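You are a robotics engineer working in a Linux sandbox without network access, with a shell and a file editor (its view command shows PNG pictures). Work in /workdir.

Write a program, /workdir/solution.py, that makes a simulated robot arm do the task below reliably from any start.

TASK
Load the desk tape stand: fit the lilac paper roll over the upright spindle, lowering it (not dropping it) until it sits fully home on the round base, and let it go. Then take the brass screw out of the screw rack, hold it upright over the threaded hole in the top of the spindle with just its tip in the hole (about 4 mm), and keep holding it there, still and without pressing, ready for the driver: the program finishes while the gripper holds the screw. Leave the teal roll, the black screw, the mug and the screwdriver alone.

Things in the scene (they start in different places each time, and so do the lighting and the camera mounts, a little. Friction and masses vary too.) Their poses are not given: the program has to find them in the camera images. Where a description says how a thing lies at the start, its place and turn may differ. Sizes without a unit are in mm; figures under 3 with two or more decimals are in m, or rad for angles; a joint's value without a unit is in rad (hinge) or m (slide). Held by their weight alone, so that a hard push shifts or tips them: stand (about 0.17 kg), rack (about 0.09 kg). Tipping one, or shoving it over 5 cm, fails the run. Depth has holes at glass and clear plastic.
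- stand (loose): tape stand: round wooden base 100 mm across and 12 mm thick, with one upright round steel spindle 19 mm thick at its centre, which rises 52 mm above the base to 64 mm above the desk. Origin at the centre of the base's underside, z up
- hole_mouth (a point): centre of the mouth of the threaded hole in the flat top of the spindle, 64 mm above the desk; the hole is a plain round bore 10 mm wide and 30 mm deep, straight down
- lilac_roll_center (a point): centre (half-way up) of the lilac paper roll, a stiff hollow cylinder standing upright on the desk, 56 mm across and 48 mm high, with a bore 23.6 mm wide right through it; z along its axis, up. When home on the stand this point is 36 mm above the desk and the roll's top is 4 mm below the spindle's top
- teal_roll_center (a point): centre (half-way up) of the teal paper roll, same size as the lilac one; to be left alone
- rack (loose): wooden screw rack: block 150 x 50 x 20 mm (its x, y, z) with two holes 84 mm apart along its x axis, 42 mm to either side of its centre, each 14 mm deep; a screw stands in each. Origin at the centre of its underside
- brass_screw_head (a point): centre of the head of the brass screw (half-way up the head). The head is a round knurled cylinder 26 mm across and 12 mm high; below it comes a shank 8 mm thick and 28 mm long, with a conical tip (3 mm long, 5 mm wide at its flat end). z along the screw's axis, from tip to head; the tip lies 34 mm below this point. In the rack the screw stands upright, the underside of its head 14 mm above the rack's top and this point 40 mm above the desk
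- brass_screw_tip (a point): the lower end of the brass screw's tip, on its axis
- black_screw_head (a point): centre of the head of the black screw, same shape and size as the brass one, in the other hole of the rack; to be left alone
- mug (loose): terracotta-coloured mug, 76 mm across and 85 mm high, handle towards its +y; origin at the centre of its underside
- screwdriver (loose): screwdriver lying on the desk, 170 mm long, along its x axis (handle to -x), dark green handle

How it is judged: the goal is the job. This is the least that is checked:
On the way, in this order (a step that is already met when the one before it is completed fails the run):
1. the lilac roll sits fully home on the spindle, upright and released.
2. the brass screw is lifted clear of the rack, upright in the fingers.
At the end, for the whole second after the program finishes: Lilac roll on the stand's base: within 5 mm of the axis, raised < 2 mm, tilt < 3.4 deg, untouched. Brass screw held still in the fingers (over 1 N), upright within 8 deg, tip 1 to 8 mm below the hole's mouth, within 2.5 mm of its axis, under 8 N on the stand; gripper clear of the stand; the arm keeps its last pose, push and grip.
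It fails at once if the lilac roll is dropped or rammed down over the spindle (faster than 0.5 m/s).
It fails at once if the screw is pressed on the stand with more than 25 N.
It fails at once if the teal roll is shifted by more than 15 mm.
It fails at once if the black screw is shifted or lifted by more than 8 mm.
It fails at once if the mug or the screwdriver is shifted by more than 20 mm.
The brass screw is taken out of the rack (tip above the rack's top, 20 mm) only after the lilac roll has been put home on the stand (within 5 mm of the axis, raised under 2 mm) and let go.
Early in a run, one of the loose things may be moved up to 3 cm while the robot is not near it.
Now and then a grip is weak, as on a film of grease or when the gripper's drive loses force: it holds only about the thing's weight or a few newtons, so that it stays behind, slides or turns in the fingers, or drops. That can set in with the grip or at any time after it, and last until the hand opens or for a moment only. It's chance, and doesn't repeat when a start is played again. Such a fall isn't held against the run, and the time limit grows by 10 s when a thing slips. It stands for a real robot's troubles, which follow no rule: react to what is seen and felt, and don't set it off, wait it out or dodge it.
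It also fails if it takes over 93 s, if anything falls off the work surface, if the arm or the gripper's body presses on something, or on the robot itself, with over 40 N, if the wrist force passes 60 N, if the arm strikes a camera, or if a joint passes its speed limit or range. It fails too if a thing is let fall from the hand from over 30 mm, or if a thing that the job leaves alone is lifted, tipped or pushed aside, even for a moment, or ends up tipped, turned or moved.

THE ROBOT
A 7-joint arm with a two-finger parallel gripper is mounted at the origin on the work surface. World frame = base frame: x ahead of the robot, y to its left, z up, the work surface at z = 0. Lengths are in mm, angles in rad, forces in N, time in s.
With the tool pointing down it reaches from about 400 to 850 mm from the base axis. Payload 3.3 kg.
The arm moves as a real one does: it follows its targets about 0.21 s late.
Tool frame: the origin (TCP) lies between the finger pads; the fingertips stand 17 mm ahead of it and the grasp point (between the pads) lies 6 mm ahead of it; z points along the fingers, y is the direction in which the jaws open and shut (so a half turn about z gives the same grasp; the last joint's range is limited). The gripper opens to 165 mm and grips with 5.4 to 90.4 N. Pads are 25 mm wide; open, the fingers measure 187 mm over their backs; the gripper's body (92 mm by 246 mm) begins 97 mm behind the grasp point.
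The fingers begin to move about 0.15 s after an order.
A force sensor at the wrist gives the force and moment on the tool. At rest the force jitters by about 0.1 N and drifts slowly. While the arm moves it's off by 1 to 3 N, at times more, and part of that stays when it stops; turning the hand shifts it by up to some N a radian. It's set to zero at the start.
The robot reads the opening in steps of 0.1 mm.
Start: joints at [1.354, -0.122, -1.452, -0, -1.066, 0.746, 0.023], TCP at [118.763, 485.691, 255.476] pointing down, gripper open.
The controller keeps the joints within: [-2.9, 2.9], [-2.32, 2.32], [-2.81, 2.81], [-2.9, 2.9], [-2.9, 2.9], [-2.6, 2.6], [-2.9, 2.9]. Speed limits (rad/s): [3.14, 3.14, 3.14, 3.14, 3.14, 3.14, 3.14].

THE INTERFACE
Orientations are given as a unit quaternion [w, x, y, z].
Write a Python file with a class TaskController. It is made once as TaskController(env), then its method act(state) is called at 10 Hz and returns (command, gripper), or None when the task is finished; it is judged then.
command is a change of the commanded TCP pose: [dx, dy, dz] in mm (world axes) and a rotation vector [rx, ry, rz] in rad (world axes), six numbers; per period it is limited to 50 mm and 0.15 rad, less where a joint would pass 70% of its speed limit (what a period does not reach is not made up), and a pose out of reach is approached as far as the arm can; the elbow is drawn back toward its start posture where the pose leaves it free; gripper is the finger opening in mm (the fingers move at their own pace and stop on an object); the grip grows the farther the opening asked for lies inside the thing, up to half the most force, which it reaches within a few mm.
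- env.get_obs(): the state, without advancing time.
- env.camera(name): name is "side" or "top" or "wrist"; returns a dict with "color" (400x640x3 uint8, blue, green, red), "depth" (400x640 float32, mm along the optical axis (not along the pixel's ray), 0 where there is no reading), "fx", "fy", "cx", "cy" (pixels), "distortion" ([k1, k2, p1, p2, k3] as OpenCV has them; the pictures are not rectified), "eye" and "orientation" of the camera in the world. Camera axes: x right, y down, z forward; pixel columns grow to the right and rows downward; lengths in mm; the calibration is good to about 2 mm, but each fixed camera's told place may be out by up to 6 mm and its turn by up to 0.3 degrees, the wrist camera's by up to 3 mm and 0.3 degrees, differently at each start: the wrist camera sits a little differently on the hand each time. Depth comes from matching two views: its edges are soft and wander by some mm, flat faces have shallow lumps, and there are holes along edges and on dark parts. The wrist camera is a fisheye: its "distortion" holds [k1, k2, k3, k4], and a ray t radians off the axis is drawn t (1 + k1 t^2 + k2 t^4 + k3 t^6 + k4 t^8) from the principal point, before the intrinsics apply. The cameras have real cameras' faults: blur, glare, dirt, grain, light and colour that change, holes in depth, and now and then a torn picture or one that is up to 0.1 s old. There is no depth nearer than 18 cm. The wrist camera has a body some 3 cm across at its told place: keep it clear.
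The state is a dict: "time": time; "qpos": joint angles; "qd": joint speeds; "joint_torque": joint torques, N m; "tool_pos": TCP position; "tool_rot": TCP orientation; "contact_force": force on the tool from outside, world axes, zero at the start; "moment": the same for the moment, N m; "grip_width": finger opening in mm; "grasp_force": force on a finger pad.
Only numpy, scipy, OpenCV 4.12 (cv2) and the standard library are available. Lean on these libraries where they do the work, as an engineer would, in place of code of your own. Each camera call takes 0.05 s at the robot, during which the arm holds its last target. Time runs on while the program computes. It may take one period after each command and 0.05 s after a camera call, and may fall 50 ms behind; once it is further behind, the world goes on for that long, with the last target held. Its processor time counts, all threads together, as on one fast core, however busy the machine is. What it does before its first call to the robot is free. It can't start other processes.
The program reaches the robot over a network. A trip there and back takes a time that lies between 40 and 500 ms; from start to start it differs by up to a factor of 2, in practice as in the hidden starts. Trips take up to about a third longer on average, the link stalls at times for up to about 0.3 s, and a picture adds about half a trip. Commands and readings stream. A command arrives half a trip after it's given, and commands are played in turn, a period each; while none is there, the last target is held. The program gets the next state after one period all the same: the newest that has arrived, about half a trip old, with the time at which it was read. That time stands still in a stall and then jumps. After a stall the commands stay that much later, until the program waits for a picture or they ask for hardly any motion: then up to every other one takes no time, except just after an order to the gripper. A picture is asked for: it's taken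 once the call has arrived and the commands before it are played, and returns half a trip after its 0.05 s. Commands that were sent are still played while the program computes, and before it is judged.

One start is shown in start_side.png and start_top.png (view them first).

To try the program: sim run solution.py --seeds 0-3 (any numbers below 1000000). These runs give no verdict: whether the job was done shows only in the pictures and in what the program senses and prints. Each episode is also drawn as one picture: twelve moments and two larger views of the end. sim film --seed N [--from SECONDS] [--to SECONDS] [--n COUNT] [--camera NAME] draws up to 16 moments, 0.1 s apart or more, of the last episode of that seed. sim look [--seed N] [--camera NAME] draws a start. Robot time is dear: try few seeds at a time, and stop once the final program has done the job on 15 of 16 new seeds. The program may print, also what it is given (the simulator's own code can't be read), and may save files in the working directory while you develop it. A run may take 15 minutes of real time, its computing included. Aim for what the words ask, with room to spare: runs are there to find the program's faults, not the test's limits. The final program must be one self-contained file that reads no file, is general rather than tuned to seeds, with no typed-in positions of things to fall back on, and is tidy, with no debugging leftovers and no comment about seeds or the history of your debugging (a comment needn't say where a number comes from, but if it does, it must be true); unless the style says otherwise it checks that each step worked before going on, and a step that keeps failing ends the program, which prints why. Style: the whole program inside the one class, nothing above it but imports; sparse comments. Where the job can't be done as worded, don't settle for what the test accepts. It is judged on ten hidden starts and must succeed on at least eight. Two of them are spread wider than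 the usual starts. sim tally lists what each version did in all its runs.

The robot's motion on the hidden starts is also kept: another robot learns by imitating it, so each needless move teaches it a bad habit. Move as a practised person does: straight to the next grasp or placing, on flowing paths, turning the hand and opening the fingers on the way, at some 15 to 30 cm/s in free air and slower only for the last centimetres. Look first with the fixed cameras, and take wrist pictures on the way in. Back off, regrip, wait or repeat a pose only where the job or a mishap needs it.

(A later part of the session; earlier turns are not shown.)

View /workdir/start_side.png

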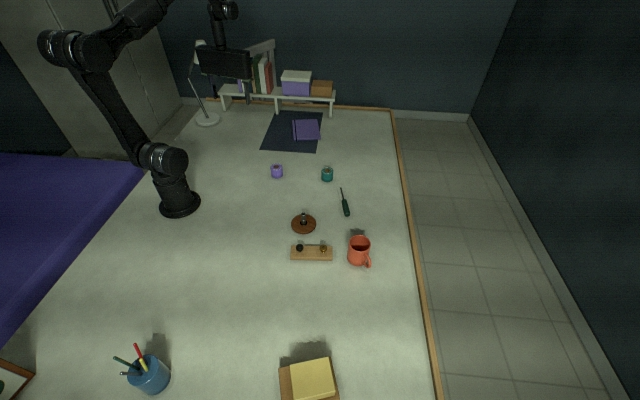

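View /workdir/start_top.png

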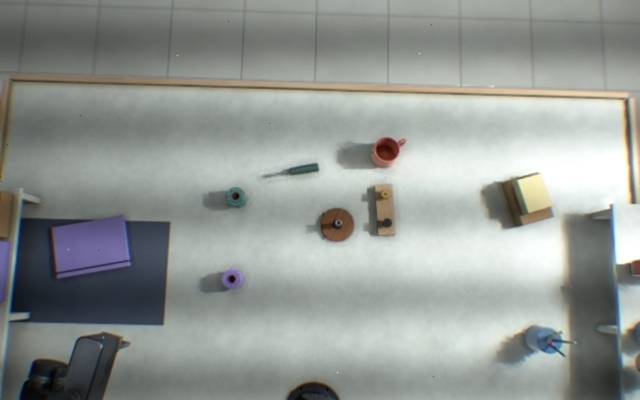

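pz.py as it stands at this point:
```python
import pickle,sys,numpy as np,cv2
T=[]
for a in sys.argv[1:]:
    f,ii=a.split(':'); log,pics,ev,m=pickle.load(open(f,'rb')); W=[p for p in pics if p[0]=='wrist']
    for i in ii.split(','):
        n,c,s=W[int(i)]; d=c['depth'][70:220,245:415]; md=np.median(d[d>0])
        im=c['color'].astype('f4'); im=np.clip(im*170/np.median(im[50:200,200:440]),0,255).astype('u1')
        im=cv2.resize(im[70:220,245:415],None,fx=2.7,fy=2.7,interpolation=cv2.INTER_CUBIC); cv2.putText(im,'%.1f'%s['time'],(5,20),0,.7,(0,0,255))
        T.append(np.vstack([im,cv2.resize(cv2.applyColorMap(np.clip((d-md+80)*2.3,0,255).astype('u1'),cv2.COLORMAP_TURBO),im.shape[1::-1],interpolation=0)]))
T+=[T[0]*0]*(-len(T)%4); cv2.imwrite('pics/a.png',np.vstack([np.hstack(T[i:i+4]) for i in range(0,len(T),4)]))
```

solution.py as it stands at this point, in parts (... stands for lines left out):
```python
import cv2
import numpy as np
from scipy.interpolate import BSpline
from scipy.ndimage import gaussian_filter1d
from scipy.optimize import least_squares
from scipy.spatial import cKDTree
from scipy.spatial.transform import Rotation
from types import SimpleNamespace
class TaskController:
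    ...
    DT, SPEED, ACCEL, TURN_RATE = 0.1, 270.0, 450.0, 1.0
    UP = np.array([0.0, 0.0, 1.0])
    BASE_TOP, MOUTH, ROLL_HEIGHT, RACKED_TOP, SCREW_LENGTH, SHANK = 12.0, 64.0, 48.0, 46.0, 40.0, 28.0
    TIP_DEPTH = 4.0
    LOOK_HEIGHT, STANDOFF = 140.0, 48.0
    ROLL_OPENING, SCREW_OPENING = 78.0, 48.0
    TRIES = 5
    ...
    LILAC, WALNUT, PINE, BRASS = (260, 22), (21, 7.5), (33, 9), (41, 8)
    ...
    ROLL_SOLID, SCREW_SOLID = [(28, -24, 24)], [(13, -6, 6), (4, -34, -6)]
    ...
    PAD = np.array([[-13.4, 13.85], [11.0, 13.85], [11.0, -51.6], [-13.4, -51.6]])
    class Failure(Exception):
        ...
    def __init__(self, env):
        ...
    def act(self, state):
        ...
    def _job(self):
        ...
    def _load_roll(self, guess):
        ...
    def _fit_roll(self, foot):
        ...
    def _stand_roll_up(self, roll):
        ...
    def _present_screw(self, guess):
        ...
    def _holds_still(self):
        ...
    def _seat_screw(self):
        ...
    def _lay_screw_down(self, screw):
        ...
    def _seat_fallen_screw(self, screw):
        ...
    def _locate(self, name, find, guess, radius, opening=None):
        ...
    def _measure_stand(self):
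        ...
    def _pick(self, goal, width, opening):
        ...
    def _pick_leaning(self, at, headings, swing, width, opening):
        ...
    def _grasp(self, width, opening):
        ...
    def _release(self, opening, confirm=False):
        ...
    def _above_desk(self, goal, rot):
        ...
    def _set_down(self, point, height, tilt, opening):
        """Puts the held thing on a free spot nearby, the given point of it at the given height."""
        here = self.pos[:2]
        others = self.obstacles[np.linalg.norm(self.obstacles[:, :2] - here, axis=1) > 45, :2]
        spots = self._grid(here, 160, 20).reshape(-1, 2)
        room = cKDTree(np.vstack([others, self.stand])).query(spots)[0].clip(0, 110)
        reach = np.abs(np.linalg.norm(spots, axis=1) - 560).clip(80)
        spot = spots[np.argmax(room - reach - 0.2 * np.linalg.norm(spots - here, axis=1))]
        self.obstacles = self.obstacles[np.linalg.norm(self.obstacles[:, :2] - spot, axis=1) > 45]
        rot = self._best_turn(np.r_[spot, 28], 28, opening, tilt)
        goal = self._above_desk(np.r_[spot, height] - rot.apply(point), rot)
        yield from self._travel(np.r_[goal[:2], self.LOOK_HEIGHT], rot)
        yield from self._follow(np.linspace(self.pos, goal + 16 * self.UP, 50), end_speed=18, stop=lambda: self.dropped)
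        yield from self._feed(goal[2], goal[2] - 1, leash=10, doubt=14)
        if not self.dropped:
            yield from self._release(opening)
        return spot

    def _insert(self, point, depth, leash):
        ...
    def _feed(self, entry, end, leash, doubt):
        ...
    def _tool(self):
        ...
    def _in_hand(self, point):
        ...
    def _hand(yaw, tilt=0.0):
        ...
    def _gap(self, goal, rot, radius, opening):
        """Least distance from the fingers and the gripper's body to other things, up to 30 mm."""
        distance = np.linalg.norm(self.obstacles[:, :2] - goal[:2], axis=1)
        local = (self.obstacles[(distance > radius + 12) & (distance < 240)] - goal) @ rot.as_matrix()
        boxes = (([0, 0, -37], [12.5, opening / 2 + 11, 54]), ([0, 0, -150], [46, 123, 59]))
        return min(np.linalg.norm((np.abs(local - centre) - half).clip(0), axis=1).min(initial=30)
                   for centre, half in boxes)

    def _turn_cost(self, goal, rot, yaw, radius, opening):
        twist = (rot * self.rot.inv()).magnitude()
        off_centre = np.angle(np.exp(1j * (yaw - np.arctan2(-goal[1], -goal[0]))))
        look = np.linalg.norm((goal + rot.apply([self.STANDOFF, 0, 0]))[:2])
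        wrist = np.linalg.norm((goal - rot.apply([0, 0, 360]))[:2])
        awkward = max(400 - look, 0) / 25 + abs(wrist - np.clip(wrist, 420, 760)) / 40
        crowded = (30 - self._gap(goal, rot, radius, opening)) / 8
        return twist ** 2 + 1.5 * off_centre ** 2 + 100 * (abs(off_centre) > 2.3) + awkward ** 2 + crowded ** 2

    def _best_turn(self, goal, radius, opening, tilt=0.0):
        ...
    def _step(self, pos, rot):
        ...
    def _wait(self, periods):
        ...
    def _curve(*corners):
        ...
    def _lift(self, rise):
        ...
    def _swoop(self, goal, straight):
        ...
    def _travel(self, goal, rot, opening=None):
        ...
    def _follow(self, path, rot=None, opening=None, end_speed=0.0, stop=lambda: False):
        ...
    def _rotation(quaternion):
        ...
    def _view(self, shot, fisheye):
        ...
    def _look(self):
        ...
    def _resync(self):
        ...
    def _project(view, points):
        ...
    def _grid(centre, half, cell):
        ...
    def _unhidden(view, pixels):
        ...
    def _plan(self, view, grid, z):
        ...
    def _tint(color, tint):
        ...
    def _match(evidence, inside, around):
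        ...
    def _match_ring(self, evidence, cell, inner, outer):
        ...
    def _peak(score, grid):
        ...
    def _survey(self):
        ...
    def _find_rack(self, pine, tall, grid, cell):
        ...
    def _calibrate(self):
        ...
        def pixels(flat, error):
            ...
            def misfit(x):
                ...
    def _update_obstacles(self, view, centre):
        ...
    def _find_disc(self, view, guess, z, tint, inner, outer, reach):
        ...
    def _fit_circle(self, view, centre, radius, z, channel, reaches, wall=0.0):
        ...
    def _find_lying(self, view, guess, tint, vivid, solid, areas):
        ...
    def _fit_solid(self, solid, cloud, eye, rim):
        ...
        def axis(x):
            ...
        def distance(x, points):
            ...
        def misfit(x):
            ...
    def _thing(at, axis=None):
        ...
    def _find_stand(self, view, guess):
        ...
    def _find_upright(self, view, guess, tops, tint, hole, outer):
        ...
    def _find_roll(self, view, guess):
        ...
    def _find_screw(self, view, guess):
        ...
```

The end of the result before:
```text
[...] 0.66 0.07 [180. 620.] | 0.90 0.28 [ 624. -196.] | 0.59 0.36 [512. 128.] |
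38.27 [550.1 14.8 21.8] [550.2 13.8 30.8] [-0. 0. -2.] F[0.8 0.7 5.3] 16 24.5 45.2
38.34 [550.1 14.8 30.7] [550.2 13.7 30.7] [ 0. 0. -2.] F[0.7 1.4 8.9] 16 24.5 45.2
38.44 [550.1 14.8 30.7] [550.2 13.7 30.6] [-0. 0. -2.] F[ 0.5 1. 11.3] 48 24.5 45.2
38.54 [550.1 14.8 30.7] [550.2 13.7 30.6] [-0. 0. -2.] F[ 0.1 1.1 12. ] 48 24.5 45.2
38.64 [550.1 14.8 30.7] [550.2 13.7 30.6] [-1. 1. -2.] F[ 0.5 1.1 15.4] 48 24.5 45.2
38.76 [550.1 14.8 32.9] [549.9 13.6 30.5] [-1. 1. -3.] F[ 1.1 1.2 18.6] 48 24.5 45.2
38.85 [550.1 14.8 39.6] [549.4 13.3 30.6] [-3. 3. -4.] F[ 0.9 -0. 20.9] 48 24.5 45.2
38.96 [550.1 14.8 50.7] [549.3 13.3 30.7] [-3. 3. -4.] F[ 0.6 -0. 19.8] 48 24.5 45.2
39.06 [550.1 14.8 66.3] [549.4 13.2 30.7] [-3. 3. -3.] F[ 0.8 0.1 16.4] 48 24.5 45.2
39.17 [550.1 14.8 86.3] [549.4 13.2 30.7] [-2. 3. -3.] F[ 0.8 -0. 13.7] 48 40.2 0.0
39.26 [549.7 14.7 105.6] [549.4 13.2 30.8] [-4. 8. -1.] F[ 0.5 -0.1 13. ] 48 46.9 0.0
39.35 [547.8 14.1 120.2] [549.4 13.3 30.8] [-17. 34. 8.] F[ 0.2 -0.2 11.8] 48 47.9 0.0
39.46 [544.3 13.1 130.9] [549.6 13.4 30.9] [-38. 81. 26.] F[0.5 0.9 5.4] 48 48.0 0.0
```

```bash
cd /workdir; python3 - <<'E'
import pickle,numpy as np
from scipy.spatial.transform import Rotation as R
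np.set_printoptions(precision=2,suppress=True)
log,pics,ev,m=pickle.load(open('data/run_19524665362.pkl','rb'))
for st,p,q,g in log:
    if abs(st['time']-38.85)<.03 or abs(st['time']-32.5)<.06 or abs(st['time']-37.5)<.06: print(st['time'],st['tool_pos'],R.from_quat(q).as_matrix(),st['moment'],st['contact_force'],st['qpos'])
E
sim film --seed 4 --from 38 --to 39 --n 2 --camera top;  sim film --seed 4 --from 38 --to 39 --n 2 --camera wrist; sim film --seed 4 --from 38 --to 39 --n 2
```

```text
32.4667 [576.4   25.85  23.08] [[-0.76  0.38  0.53]
 [ 0.31  0.92 -0.22]
 [-0.57  0.   -0.82]] [0.39 0.85 0.05] [ 0.16  1.95 -0.62] [ 0.41 -0.29 -2.25 -0.6  -0.74  0.09  1.14]
37.5083 [550.15  14.59  56.95] [[-0.59 -0.54 -0.6 ]
 [-0.38  0.84 -0.38]
 [ 0.71  0.   -0.7 ]] [ 0.7  -1.04 -0.03] [0.7  0.71 0.01] [ 0.25  0.77 -0.97 -0.27 -0.93  1.21 -0.38]
38.85 [549.4   13.34  30.6 ] [[-0.59 -0.54 -0.6 ]
 [-0.38  0.84 -0.38]
 [ 0.71  0.   -0.7 ]] [ 0.01 -0.05  0.07] [ 0.94 -0.04 20.94] [ 0.24  0.8  -0.99 -0.27 -0.92  1.19 -0.37]
picture: /workdir/pics/part_2_4.png
picture: /workdir/pics/part_3_4.png
picture: /workdir/pics/part_4_4.png
```

View /workdir/pics/part_2_4.png

View /workdir/pics/part_3_4.png

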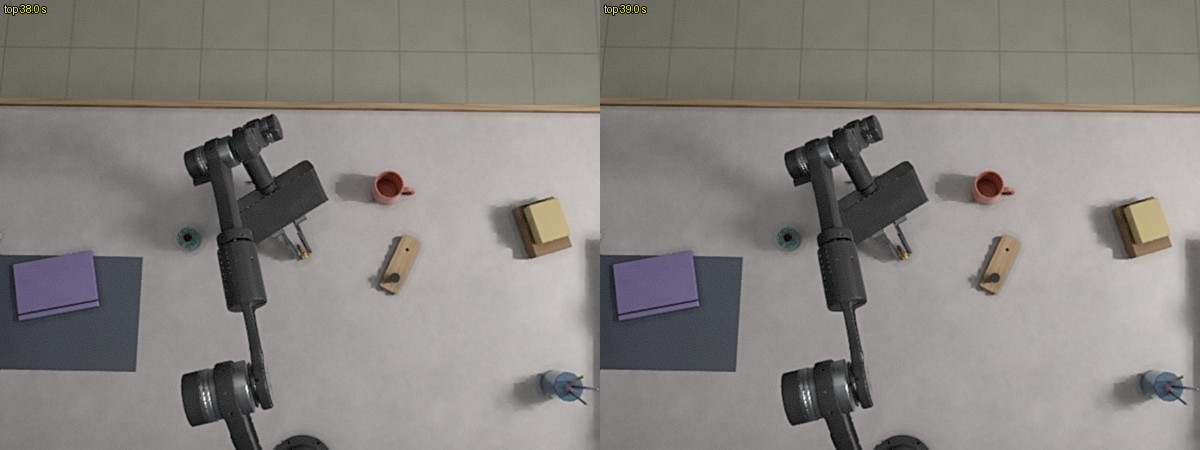

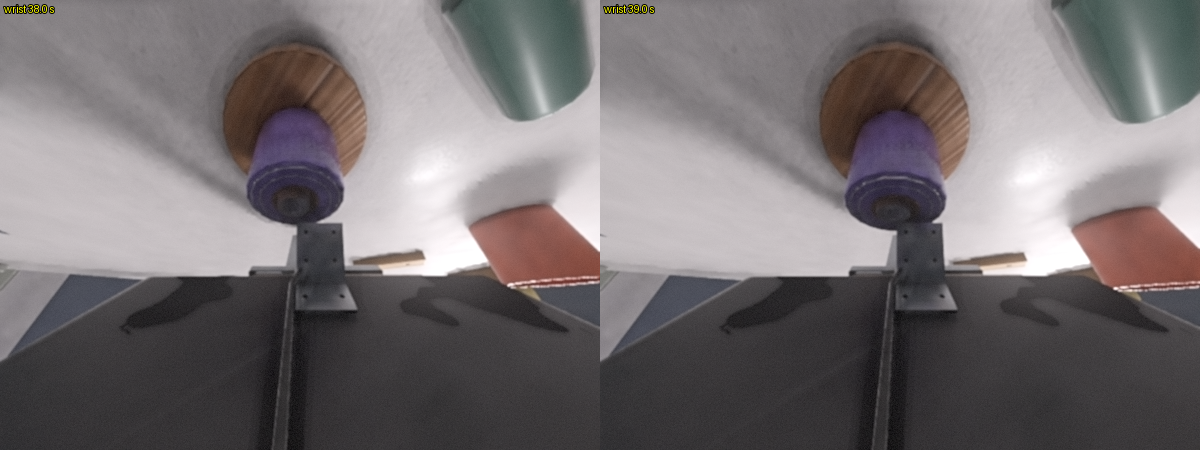

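```bash
cd /workdir; python3 - <<'E'
s=open('solution.py').read()
def rep(a,b):
    global s
    assert s.count(a)==1,a
    s=s.replace(a,b)
rep('''        boxes = (([0, 0, -37], [12.5, opening / 2 + 11, 54]), ([0, 0, -150], [46, 123, 59]))
''','''        boxes = (([0, 0, -37], [12.5, opening / 2 + 11, 54]), ([0, 0, -150], [46, 123, 59]),
                 ([-72, 5, -165], [28, 25, 45]))
''')
rep("the fingers and the gripper's body to other","the fingers, the gripper's body and the camera to other")
rep("distance < 240","distance < 260")
rep('''        crowded = (30 - self._gap(goal, rot, radius, opening)) / 8
        return twist ** 2 + 1.5 * off_centre ** 2 + 100 * (abs(off_centre) > 2.3) + awkward ** 2 + crowded ** 2
''','''        gap = self._gap(goal, rot, radius, opening)
        crowded = ((30 - gap) / 10) ** 2 + max(10 - gap, 0) ** 2
        return twist ** 2 + 1.5 * off_centre ** 2 + 500 * (abs(off_centre) > 2.3) + awkward ** 2 + crowded
''')
rep(".query(spots)[0].clip(0, 110)",".query(spots)[0].clip(0, 150)")
rep("rot = self._best_turn(np.r_[spot, 28], 28, opening, tilt)","rot = self._best_turn(np.r_[spot, 21 if tilt else 41], 28, opening, tilt)")
open('solution.py','w').write(s)
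E
sed -n 1,345p solution.py
```

```bash
cd /workdir; mv data/run_* old/; cat solution.py wrap.py > dev.py; sim run dev.py --seeds 10-17 | grep -v drawn
```

```text
import cv2
import numpy as np
from scipy.interpolate import BSpline
from scipy.ndimage import gaussian_filter1d
from scipy.optimize import least_squares
from scipy.spatial import cKDTree
from scipy.spatial.transform import Rotation
from types import SimpleNamespace


class TaskController:
    """Fits the lilac roll on the stand, then holds the brass screw in the spindle's hole."""

    DT, SPEED, ACCEL, TURN_RATE = 0.1, 270.0, 450.0, 1.0
    UP = np.array([0.0, 0.0, 1.0])
    BASE_TOP, MOUTH, ROLL_HEIGHT, RACKED_TOP, SCREW_LENGTH, SHANK = 12.0, 64.0, 48.0, 46.0, 40.0, 28.0
    TIP_DEPTH = 4.0
    LOOK_HEIGHT, STANDOFF = 140.0, 48.0
    ROLL_OPENING, SCREW_OPENING = 78.0, 48.0
    TRIES = 5
    # Hue and its tolerance, in degrees.
    LILAC, WALNUT, PINE, BRASS = (260, 22), (21, 7.5), (33, 9), (41, 8)
    # Cylinders (radius, from, to) along the axis, about the point where the thing is gripped.
    ROLL_SOLID, SCREW_SOLID = [(28, -24, 24)], [(13, -6, 6), (4, -34, -6)]
    # Outline (x, z) of a finger pad in the tool frame, as the wrist camera sees it.
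    PAD = np.array([[-13.4, 13.85], [11.0, 13.85], [11.0, -51.6], [-13.4, -51.6]])

    class Failure(Exception):
        pass

    def __init__(self, env):
        cv2.setNumThreads(1)
        self.env = env
        self.state = None
        self.grip = 165.0
        self.velocity = np.zeros(3)
        self.held = None
        self.slipped = self.dropped = False
        self.steps = self._job()

    def act(self, state):
        self.state = state
        if self.held and not self.dropped:
            self.held.last_at = np.array(state["tool_pos"])
            self.slipped |= state["grasp_force"] < 20
            self.dropped = state["grip_width"] < self.held.width - 5
        try:
            return next(self.steps), self.grip
        except StopIteration:
            return None
        except self.Failure as why:
            print("Giving up:", why)
            return None

    # ---- the job

    def _job(self):
        self.pos, self.rot = self._tool()
        self._calibrate()
        roll, self.stand, screw = self._survey()
        yield from self._load_roll(roll)
        yield from self._present_screw(screw)
        print("Done: the roll is home and the screw's tip is held in the hole")

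    def _load_roll(self, guess):
        opening = self.ROLL_OPENING
        for _ in range(self.TRIES):
            roll = yield from self._locate("lilac roll", self._find_roll, guess, 28, opening)
            guess = roll.at[:2]
            if roll.axis is not None:
                guess = yield from self._stand_roll_up(roll)
            elif roll.at[2] > self.ROLL_HEIGHT and np.linalg.norm(guess - self.stand) < 8:
                return
            elif (yield from self._pick(roll.at - 7 * self.UP, 56, opening)):
                foot = self._in_hand(roll.at - self.ROLL_HEIGHT * self.UP)
                if (yield from self._fit_roll(foot)):
                    return
                if not self.dropped:
                    print("The roll does not go over the spindle; putting it down to take it afresh")
                    guess = yield from self._set_down(foot, 0, 0, opening)
            if self.dropped:
                print("The roll slipped out of the fingers")
                guess = self.held.last_at[:2]
                yield from self._release(opening)
        raise self.Failure("could not get the lilac roll onto the spindle")

    def _fit_roll(self, foot):
        if not (yield from self._measure_stand()):
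            return False
        if not (yield from self._insert(foot, self.MOUTH - self.BASE_TOP + 0.8, leash=12)):
            return False
        yield from self._release(self.ROLL_OPENING)
        return True

    def _stand_roll_up(self, roll):
        print("The roll lies on its side; standing it up")
        heading = np.arctan2(roll.axis[1], roll.axis[0])
        tilt = yield from self._pick_leaning(roll.at, (heading, heading + np.pi), np.pi / 2, 56, self.ROLL_OPENING)
        if tilt is None:
            return roll.at[:2]
        return (yield from self._set_down(self._in_hand(roll.at), 24, tilt, self.ROLL_OPENING))

    def _present_screw(self, guess):
        opening, screw = self.SCREW_OPENING, None
        for _ in range(self.TRIES + 1):
            if screw is None:
                screw = yield from self._locate("brass screw", self._find_screw, guess, 15, opening)
            guess, seated = screw.at[:2], False
            if screw.axis is not None and screw.axis[2] < -0.2:
                guess = yield from self._lay_screw_down(screw)
            elif screw.axis is not None:
                yield from self._seat_fallen_screw(screw)
                guess = self.stand
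            elif screw.at[2] > self.MOUTH:
                # Its head rests on the spindle: the fingertips must stay above the roll.
                if (yield from self._pick(screw.at + 3.5 * self.UP, 26, opening)):
                    yield from self._follow(self._lift(self.SHANK - self.TIP_DEPTH))
                    if (yield from self._holds_still()):
                        return
                    seated = yield from self._seat_screw()
            elif (yield from self._pick(screw.at - 2 * self.UP, 26, opening)):
                tip = self._in_hand(screw.at - self.SCREW_LENGTH * self.UP)
                if (yield from self._measure_stand()):
                    guess = self.stand
                    if (yield from self._insert(tip, self.TIP_DEPTH, leash=7)):
                        if (yield from self._holds_still()):
                            return
                        seated = yield from self._seat_screw()
                    elif not self.dropped:
                        raise self.Failure("the screw does not go into the hole")
            screw = self._thing(np.r_[self.stand, self.MOUTH + self.SCREW_LENGTH - self.SHANK]) if seated else None
            if self.dropped:
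                print("The screw slipped out of the fingers")
                guess = self.held.last_at[:2]
                yield from self._release(opening)
        raise self.Failure("could not bring the brass screw to the hole")

    def _holds_still(self):
        """Whether the hand is at rest where it was sent, with nothing to cast doubt on the grip."""
        for _ in range(0 if self.slipped else 20):
            before = self.state
            yield from self._wait(1)
            moved = np.linalg.norm(self.state["tool_pos"] - before["tool_pos"])
            still = moved < 3 * (self.state["time"] - before["time"])
            if self.slipped or self.dropped:
                break
            if still and abs(self.state["tool_pos"][2] - self.pos[2]) < 0.7:
                return True
        return False

    def _seat_screw(self):
        """Lets the hole take the screw, which sets it upright at a known height for a new grip."""
        if self.dropped:
            return False
        print("The screw may have shifted in the fingers; seating it in the hole for a new grip")
        yield from self._feed(self.pos[2], self.pos[2] - 14, leash=7, doubt=14)
        if self.dropped:
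            return False
        yield from self._release(self.SCREW_OPENING)
        return True

    def _lay_screw_down(self, screw):
        print("The screw's tip points up; laying it on its side")
        headings = np.arange(16) * np.pi / 8 if screw.axis[2] < -0.97 else [np.arctan2(*screw.axis[1::-1])]
        swing = min(np.arcsin(-screw.axis[2]), 1.4)
        tilt = yield from self._pick_leaning(screw.at, headings, swing, 26, self.SCREW_OPENING)
        if tilt is None:
            return screw.at[:2]
        return (yield from self._set_down(self._in_hand(screw.at), 14, tilt, self.SCREW_OPENING))

    def _seat_fallen_screw(self, screw):
        print("The screw lies on its side; standing it in the hole")
        heading, swing = np.arctan2(screw.axis[1], screw.axis[0]), np.arccos(screw.axis[2])
        tilt = yield from self._pick_leaning(screw.at, (heading,), swing, 26, self.SCREW_OPENING)
        if tilt is None:
            return
        rot = self._best_turn(np.r_[self.stand, self.MOUTH + 18], 50, self.SCREW_OPENING, tilt)
        tip = self._in_hand(screw.at) - 34 * rot.inv().apply(self.UP)
        yield from self._travel(np.r_[self.stand, self.LOOK_HEIGHT], rot)
        self.slipped = True
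        if (yield from self._insert(tip, self.TIP_DEPTH, leash=7)):
            yield from self._seat_screw()
        elif not self.dropped:
            raise self.Failure("the screw does not go into the hole")

    # ---- skills

    def _locate(self, name, find, guess, radius, opening=None):
        """Stops short of a thing, where the hand does not hide it, and measures it."""
        # Each miss widens the search: from higher up, then facing to either side.
        searches = ((0, 0), (60, 0), (110, 1.5), (110, -1.5))
        misses = 0
        for _ in range(self.TRIES + 2):
            extra, turn = searches[misses]
            if turn:
                rot = self._hand(np.arctan2(-guess[1], -guess[0]) + turn)
            else:
                rot = self._best_turn(np.r_[guess, 42], radius, opening or self.held.opening)
            lead = np.clip((self.pos[:2] - guess) @ rot.apply([0, 1, 0])[:2], -25, 25)
            goal = np.r_[guess, self.LOOK_HEIGHT + extra] + rot.apply([self.STANDOFF + extra, lead, 0])
            goal[:2] *= max(1, 350 / np.linalg.norm(goal[:2]))
            yield from self._travel(goal, rot, opening)
            if self.dropped:
                return None
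            view = yield from self._look()
            found = find(view, guess)
            if found is None:
                misses += 1
                if misses == len(searches):
                    break
            elif extra or np.linalg.norm(found.at[:2] - guess) > 70:
                guess, misses = found.at[:2], 0
            else:
                self._update_obstacles(view, guess)
                return found
        raise self.Failure(f"cannot find the {name} in a pose it can be worked with")

    def _measure_stand(self):
        stand = yield from self._locate("stand", self._find_stand, self.stand, 50)
        if stand is not None:
            self.stand = stand.at[:2]
        return not self.dropped

    def _pick(self, goal, width, opening):
        rot = self.rot
        if self._gap(goal, rot, width / 2, opening) < 8 and goal[2] < self.MOUTH:
            rot = self._best_turn(goal, width / 2, opening)
        path = self._swoop(goal, min(34, self.pos[2] - goal[2]))
        rest = self.state["contact_force"][2]
        if (yield from self._follow(path, rot, stop=lambda: self.state["contact_force"][2] - rest > 9)):
            print("A finger met something on the way down")
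            return False
        yield from self._wait(1)
        return (yield from self._grasp(width, opening))

    def _pick_leaning(self, at, headings, swing, width, opening):
        """Grips with the hand leaning toward one of the headings; gives its tilt once swung back by swing."""
        options = []
        for heading in headings:
            for lean in np.radians((45, 35, 25, 15, 0)):
                for yaw, sign in ((heading, 1), (heading + np.pi, -1)):
                    rot = self._hand(yaw, sign * lean)
                    goal = self._above_desk(at - rot.apply([0, 0, 6]), rot)
                    cost = self._turn_cost(goal, rot, yaw, width / 2, opening) + 12 * (swing - 2 * lean) ** 2
                    if swing - lean < 1.0:
                        options.append((cost, goal, rot, sign * (lean - swing)))
        if not options:
            raise self.Failure("the thing lies too awkwardly to be set upright")
        _, goal, rot, tilt = min(options, key=lambda option: option[0])
        yield from self._travel(np.r_[goal[:2], self.LOOK_HEIGHT], rot, opening)
        yield from self._follow(np.linspace(self.pos, goal + 40 * self.UP, 50), end_speed=18)
        if (yield from self._feed(goal[2], goal[2], leash=14, doubt=40)) is not None:
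            print("A finger met something on the way down")
            return None
        return tilt if (yield from self._grasp(width, opening)) else None

    def _grasp(self, width, opening):
        for _ in range(3):
            self.grip = width - 10
            closed = 0
            for _ in range(25):
                yield from self._wait(1)
                closed += self.state["grip_width"] < width + 2
                if self.state["grasp_force"] > 30 or closed > 3:
                    break
            between = abs(self.state["grip_width"] - width + 1) < 3
            if between and self.state["grasp_force"] > 30:
                self.held = SimpleNamespace(width=width, opening=opening, taken_at=self.pos, last_at=self.pos)
                return True
            print("The grip is weak" if between else "The fingers did not close on the thing")
            yield from self._release(opening, confirm=True)
            if not between:
                break
        return False

    def _release(self, opening, confirm=False):
        self.held, self.slipped, self.dropped = None, False, False
        self.grip = opening
        yield from self._wait(3)
        for _ in range(20 * confirm):
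            if self.state["grip_width"] > opening - 8:
                break
            yield from self._wait(1)

    def _above_desk(self, goal, rot):
        """The goal, raised as far as the fingers' lowest corner needs."""
        return np.r_[goal[:2], max(goal[2], 2 + np.abs(rot.inv().apply(self.UP)) @ [12.5, 0, 17])]

    def _set_down(self, point, height, tilt, opening):
        """Puts the held thing on a free spot nearby, the given point of it at the given height."""
        here = self.pos[:2]
        others = self.obstacles[np.linalg.norm(self.obstacles[:, :2] - here, axis=1) > 45, :2]
        spots = self._grid(here, 160, 20).reshape(-1, 2)
        room = cKDTree(np.vstack([others, self.stand])).query(spots)[0].clip(0, 150)
        reach = np.abs(np.linalg.norm(spots, axis=1) - 560).clip(80)
        spot = spots[np.argmax(room - reach - 0.2 * np.linalg.norm(spots - here, axis=1))]
        self.obstacles = self.obstacles[np.linalg.norm(self.obstacles[:, :2] - spot, axis=1) > 45]
        rot = self._best_turn(np.r_[spot, 21 if tilt else 41], 28, opening, tilt)
        goal = self._above_desk(np.r_[spot, height] - rot.apply(point), rot)
        yield from self._travel(np.r_[goal[:2], self.LOOK_HEIGHT], rot)
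        yield from self._follow(np.linspace(self.pos, goal + 16 * self.UP, 50), end_speed=18, stop=lambda: self.dropped)
        yield from self._feed(goal[2], goal[2] - 1, leash=10, doubt=14)
        if not self.dropped:
            yield from self._release(opening)
        return spot

    def _insert(self, point, depth, leash):
        """Brings a point of the held thing to the top of the spindle and feeds it down by depth."""
        aim = np.r_[self.stand, self.MOUTH] - self.rot.apply(point)
        doubt = 14 * self.slipped
        path = self._swoop(aim + (3 + doubt) * self.UP, 12)
        sideways = self.rot.apply([0, 1, 0])
        forward = np.cross(sideways, self.UP)
        for nudge in ((3, 0), (-3, 0), (0, 3), (0, -3), (6, 0), (-6, 0), None):
            yield from self._follow(path, end_speed=18, stop=lambda: self.dropped)
            blocked_at = yield from self._feed(aim[2], aim[2] - depth, leash, doubt)
            if self.dropped:
                return False
            if blocked_at is None or blocked_at < aim[2] - 15:
                return True
            if nudge is None:
                return False
            print("Met the top of the spindle; trying a little to one side")
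            self.slipped, doubt = True, 0
            aim[2] = max(aim[2], blocked_at + 0.5)
            target = aim + nudge[0] * forward + nudge[1] * sideways + 3 * self.UP
            path = self._curve(self.pos, np.r_[self.pos[:2], target[2] + 3], target + 3 * self.UP, target)

    def _feed(self, entry, end, leash, doubt):
        """Lowers to end; gives the height at which something stopped it, or None.

        Readings come late, so wherever contact may come (at the entry, or up to doubt before
        the entry or the end) the target is kept within leash of the height last reported.
        """
        rest = self.state["contact_force"][2]
        speed, waited = 18.0, 0
        while not self.dropped:
            height = self.state["tool_pos"][2]
            if self.state["contact_force"][2] - rest > 4.5 or waited > 20:
                yield self._step(np.r_[self.pos[:2], height], self.rot)
                return height
            if height < end + 1.3:
                break
            if height < entry - 1.5:
                floor, speed = height - 32, min(speed + 12, 52)
```

```text
seed 10: ran (29.23 s, 0.42 s of it while the program computed)
  peaks (forces smoothed over 0.04 s; joint_speed as a share of its limit): {'wrist_N': 6.05, 'joint_speed': 0.18}
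  printed:
    6.1 _find_roll [544. 180.] (array([545.63, 181.45,  48.  ]), None) sc 0.90 bias [0. 0. 0.]
    11.4 _find_stand [640.  80.] (array([627.74,  91.79,  12.  ]), None) sc 0.75 bias [ 0.  0. -0.]
    19.0 _find_screw [ 545.48 -289.43] (array([ 544.55, -294.11,   46.  ]), None) sc 0.98 bias [ 0.1 -0.  -0. ]
    25.1 _find_stand [627.74  91.79] (array([628.19,  91.74,  12.  ]), None) sc 0.79 bias [-0.1 -0.3 -0. ]
    Done: the roll is home and the screw's tip is held in the hole
    /workdir/data/run_19897154333.pkl end F [ 0.05 -0.3  -0.71] err [-0.25 -0.07  0.15] 24.966 45.2
seed 11: ran (31.45 s, 0.82 s of it while the program computed)
  peaks (forces smoothed over 0.04 s; joint_speed as a share of its limit): {'wrist_N': 6.74, 'joint_speed': 0.18}
  printed:
    5.5 _find_roll [344. 320.] (array([356.32, 299.01,  48.  ]), None) sc 0.77 bias [0. 0. 0.]
    10.9 _find_stand [504. 124.] (array([507.3 , 126.88,  12.  ]), None) sc 0.87 bias [ 0.   0.1 -0.1]
    19.0 _find_screw [ 470.52 -361.43] (array([ 469.71, -359.11,   46.  ]), None) sc 0.98 bias [ 0.1 -0.  -0. ]
    The grip gave way at lift-off; gripping again
    27.4 _find_stand [507.3  126.88] (array([507.74, 126.99,  12.  ]), None) sc 0.77 bias [ 0.  -0.3 -0. ]
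    Done: the roll is home and the screw's tip is held in the hole
    /workdir/data/run_19907925222.pkl end F [ 1.38 -0.08 -0.67] err [ 0.1  -0.09  0.19] 24.966 45.2
seed 12: ran (25.6 s, 0.57 s of it while the program computed)
  peaks (forces smoothed over 0.04 s; joint_speed as a share of its limit): {'wrist_N': 4.51, 'joint_speed': 0.19}
  printed:
    4.6 _find_roll [480. 380.] (array([501.47, 387.99,  48.  ]), None) sc 0.87 bias [0. 0. 0.]
    10.2 _find_stand [548.  56.] (array([552.25,  54.91,  12.  ]), None) sc 0.86 bias [ 0.2 -0.  -0.1]
    16.9 _find_screw [ 459.94 -167.02] (array([ 460.64, -171.57,   46.  ]), None) sc 0.97 bias [ 0.2 -0.  -0.1]
    21.9 _find_stand [552.25  54.91] (array([552.99,  54.82,  12.  ]), None) sc 0.79 bias [ 0.  -0.3 -0. ]
    Done: the roll is home and the screw's tip is held in the hole
    /workdir/data/run_19888041678.pkl end F [0.98 0.32 0.11] err [0.09 0.08 0.18] 24.966 45.2
seed 13: ran (27.35 s, 0.44 s of it while the program computed)
  peaks (forces smoothed over 0.04 s; joint_speed as a share of its limit): {'wrist_N': 5.95, 'joint_speed': 0.19}
  printed:
    5.1 _find_roll [496. 180.] (array([492.72, 176.23,  48.  ]), None) sc 0.87 bias [0. 0. 0.]
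    10.3 _find_stand [704. 104.] (array([720.27,  82.82,  12.  ]), None) sc 0.91 bias [-0.  -0.1  0. ]
    17.6 _find_screw [ 516.06 -223.02] (array([ 514.04, -231.29,   46.  ]), None) sc 0.98 bias [ 0.2  0.1 -0. ]
    23.4 _find_stand [720.27  82.82] (array([721.29,  83.09,  12.  ]), None) sc 0.80 bias [-0.1 -0.4  0. ]
    Done: the roll is home and the screw's tip is held in the hole
    /workdir/data/run_19889863348.pkl end F [ 0.05  0.58 -0.22] err [-0.04  0.21  0.16] 24.966 45.2
seed 14: ran (28.39 s, 0.39 s of it while the program computed)
  peaks (forces smoothed over 0.04 s; joint_speed as a share of its limit): {'wrist_N': 6.32, 'joint_speed': 0.33}
  printed:
    5.9 _find_roll [524. 180.] (array([529.16, 175.22,  48.  ]), None) sc 0.89 bias [0. 0. 0.]
    11.5 _find_stand [644. -56.] (array([633.27, -53.53,  12.  ]), None) sc 0.71 bias [ 0.1  0.  -0. ]
    18.7 _find_screw [ 426.52 -142.57] (array([ 429.34, -151.91,   46.  ]), None) sc 0.98 bias [ 0.  -0.1  0. ]
    24.3 _find_stand [633.27 -53.53] (array([633.98, -53.86,  12.  ]), None) sc 0.79 bias [-0.  -0.2  0. ]
    Done: the roll is home and the screw's tip is held in the hole
    /workdir/data/run_19976275094.pkl end F [ 0.27 -0.21  0.38] err [0.23 0.09 0.15] 24.966 45.2
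seed 15: ran (31.47 s, 0.53 s of it while the program computed)
  peaks (forces smoothed over 0.04 s; joint_speed as a share of its limit): {'wrist_N': 6.21, 'joint_speed': 0.27}
  printed:
    4.8 _find_roll [384. 252.] None sc 0.15 bias [0. 0. 0.]
    7.0 _find_roll [384. 252.] (array([372.91, 219.61,  48.  ]), None) sc 0.96 bias [ 0.1 -0.1 -0.1]
    8.7 _find_roll [372.91 219.61] (array([373.63, 219.98,  48.  ]), None) sc 0.89 bias [0.5 0.  0.5]
    14.6 _find_stand [668. -36.] (array([672.41, -37.85,  12.  ]), None) sc 0.85 bias [-0.2  0.1 -0.3]
    21.9 _find_screw [ 468.06 -324.98] (array([ 464.72, -334.62,   46.  ]), None) sc 0.97 bias [-0.1  0.1 -0.2]
    27.6 _find_stand [672.41 -37.85] (array([672.86, -37.72,  12.  ]), None) sc 0.80 bias [-0.1 -0.3 -0.1]
    Done: the roll is home and the screw's tip is held in the hole
    /workdir/data/run_19988904694.pkl end F [-0.03  0.62  0.06] err [0.13 0.26 0.14] 24.966 45.2
seed 16: stopped at 6.38 s: the force at the wrist passed 60 N (6.38 s, 0.4 s of it while the program computed)
  peaks (forces smoothed over 0.04 s; joint_speed as a share of its limit): {'wrist_N': 60.36, 'joint_speed': 0.16}
  printed:
    4.7 _find_roll [524. 344.] (array([528.21, 351.1 ,  48.  ]), None) sc 0.91 bias [0. 0. 0.]
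seed 17: ran (26.06 s, 0.23 s of it while the program computed)
  peaks (forces smoothed over 0.04 s; joint_speed as a share of its limit): {'wrist_N': 6.02, 'joint_speed': 0.2}
  printed:
    4.3 _find_roll [380. 268.] (array([388.23, 259.24,  48.  ]), None) sc 0.90 bias [0. 0. 0.]
    10.5 _find_stand [ 684. -112.] (array([ 707.12, -105.03,   12.  ]), None) sc 0.98 bias [ 0.1  0.1 -0. ]
    17.3 _find_screw [ 494.02 -159.31] (array([ 501.22, -164.02,   46.  ]), None) sc 0.98 bias [ 0.1 -0.1  0.1]
    22.3 _find_stand [ 707.12 -105.03] (array([ 707.61, -104.73,   12.  ]), None) sc 0.82 bias [-0.1 -0.1 -0.1]
    Done: the roll is home and the screw's tip is held in the hole
    /workdir/data/run_20007810198.pkl end F [ 0.31 -0.57 -0.35] err [-0.31 -0.13  0.02] 24.966 45.2
8 run
```

```bash
cd /workdir; sim film --seed 16 --from 4 --to 6.4 --n 12 --camera wrist; python3 pz.py data/run_19988904694.pkl:1,2,3; ls -t pics | head
```

```bash
cd /workdir; cp $(ls -t pics/film_*_16.png | head -1) pics/f16.png; cp $(ls -t pics/part_*_16.png | head -1) pics/p16.png
```

View /workdir/pics/f16.png

View /workdir/pics/p16.png

View /workdir/pics/a.png

```text
picture: /workdir/pics/part_5_16.png
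a.png
part_5_16.png
film_34_17.png
film_34_16.png
film_34_15.png
film_34_14.png
film_34_13.png
film_34_12.png
film_34_11.png
film_34_10.png
```

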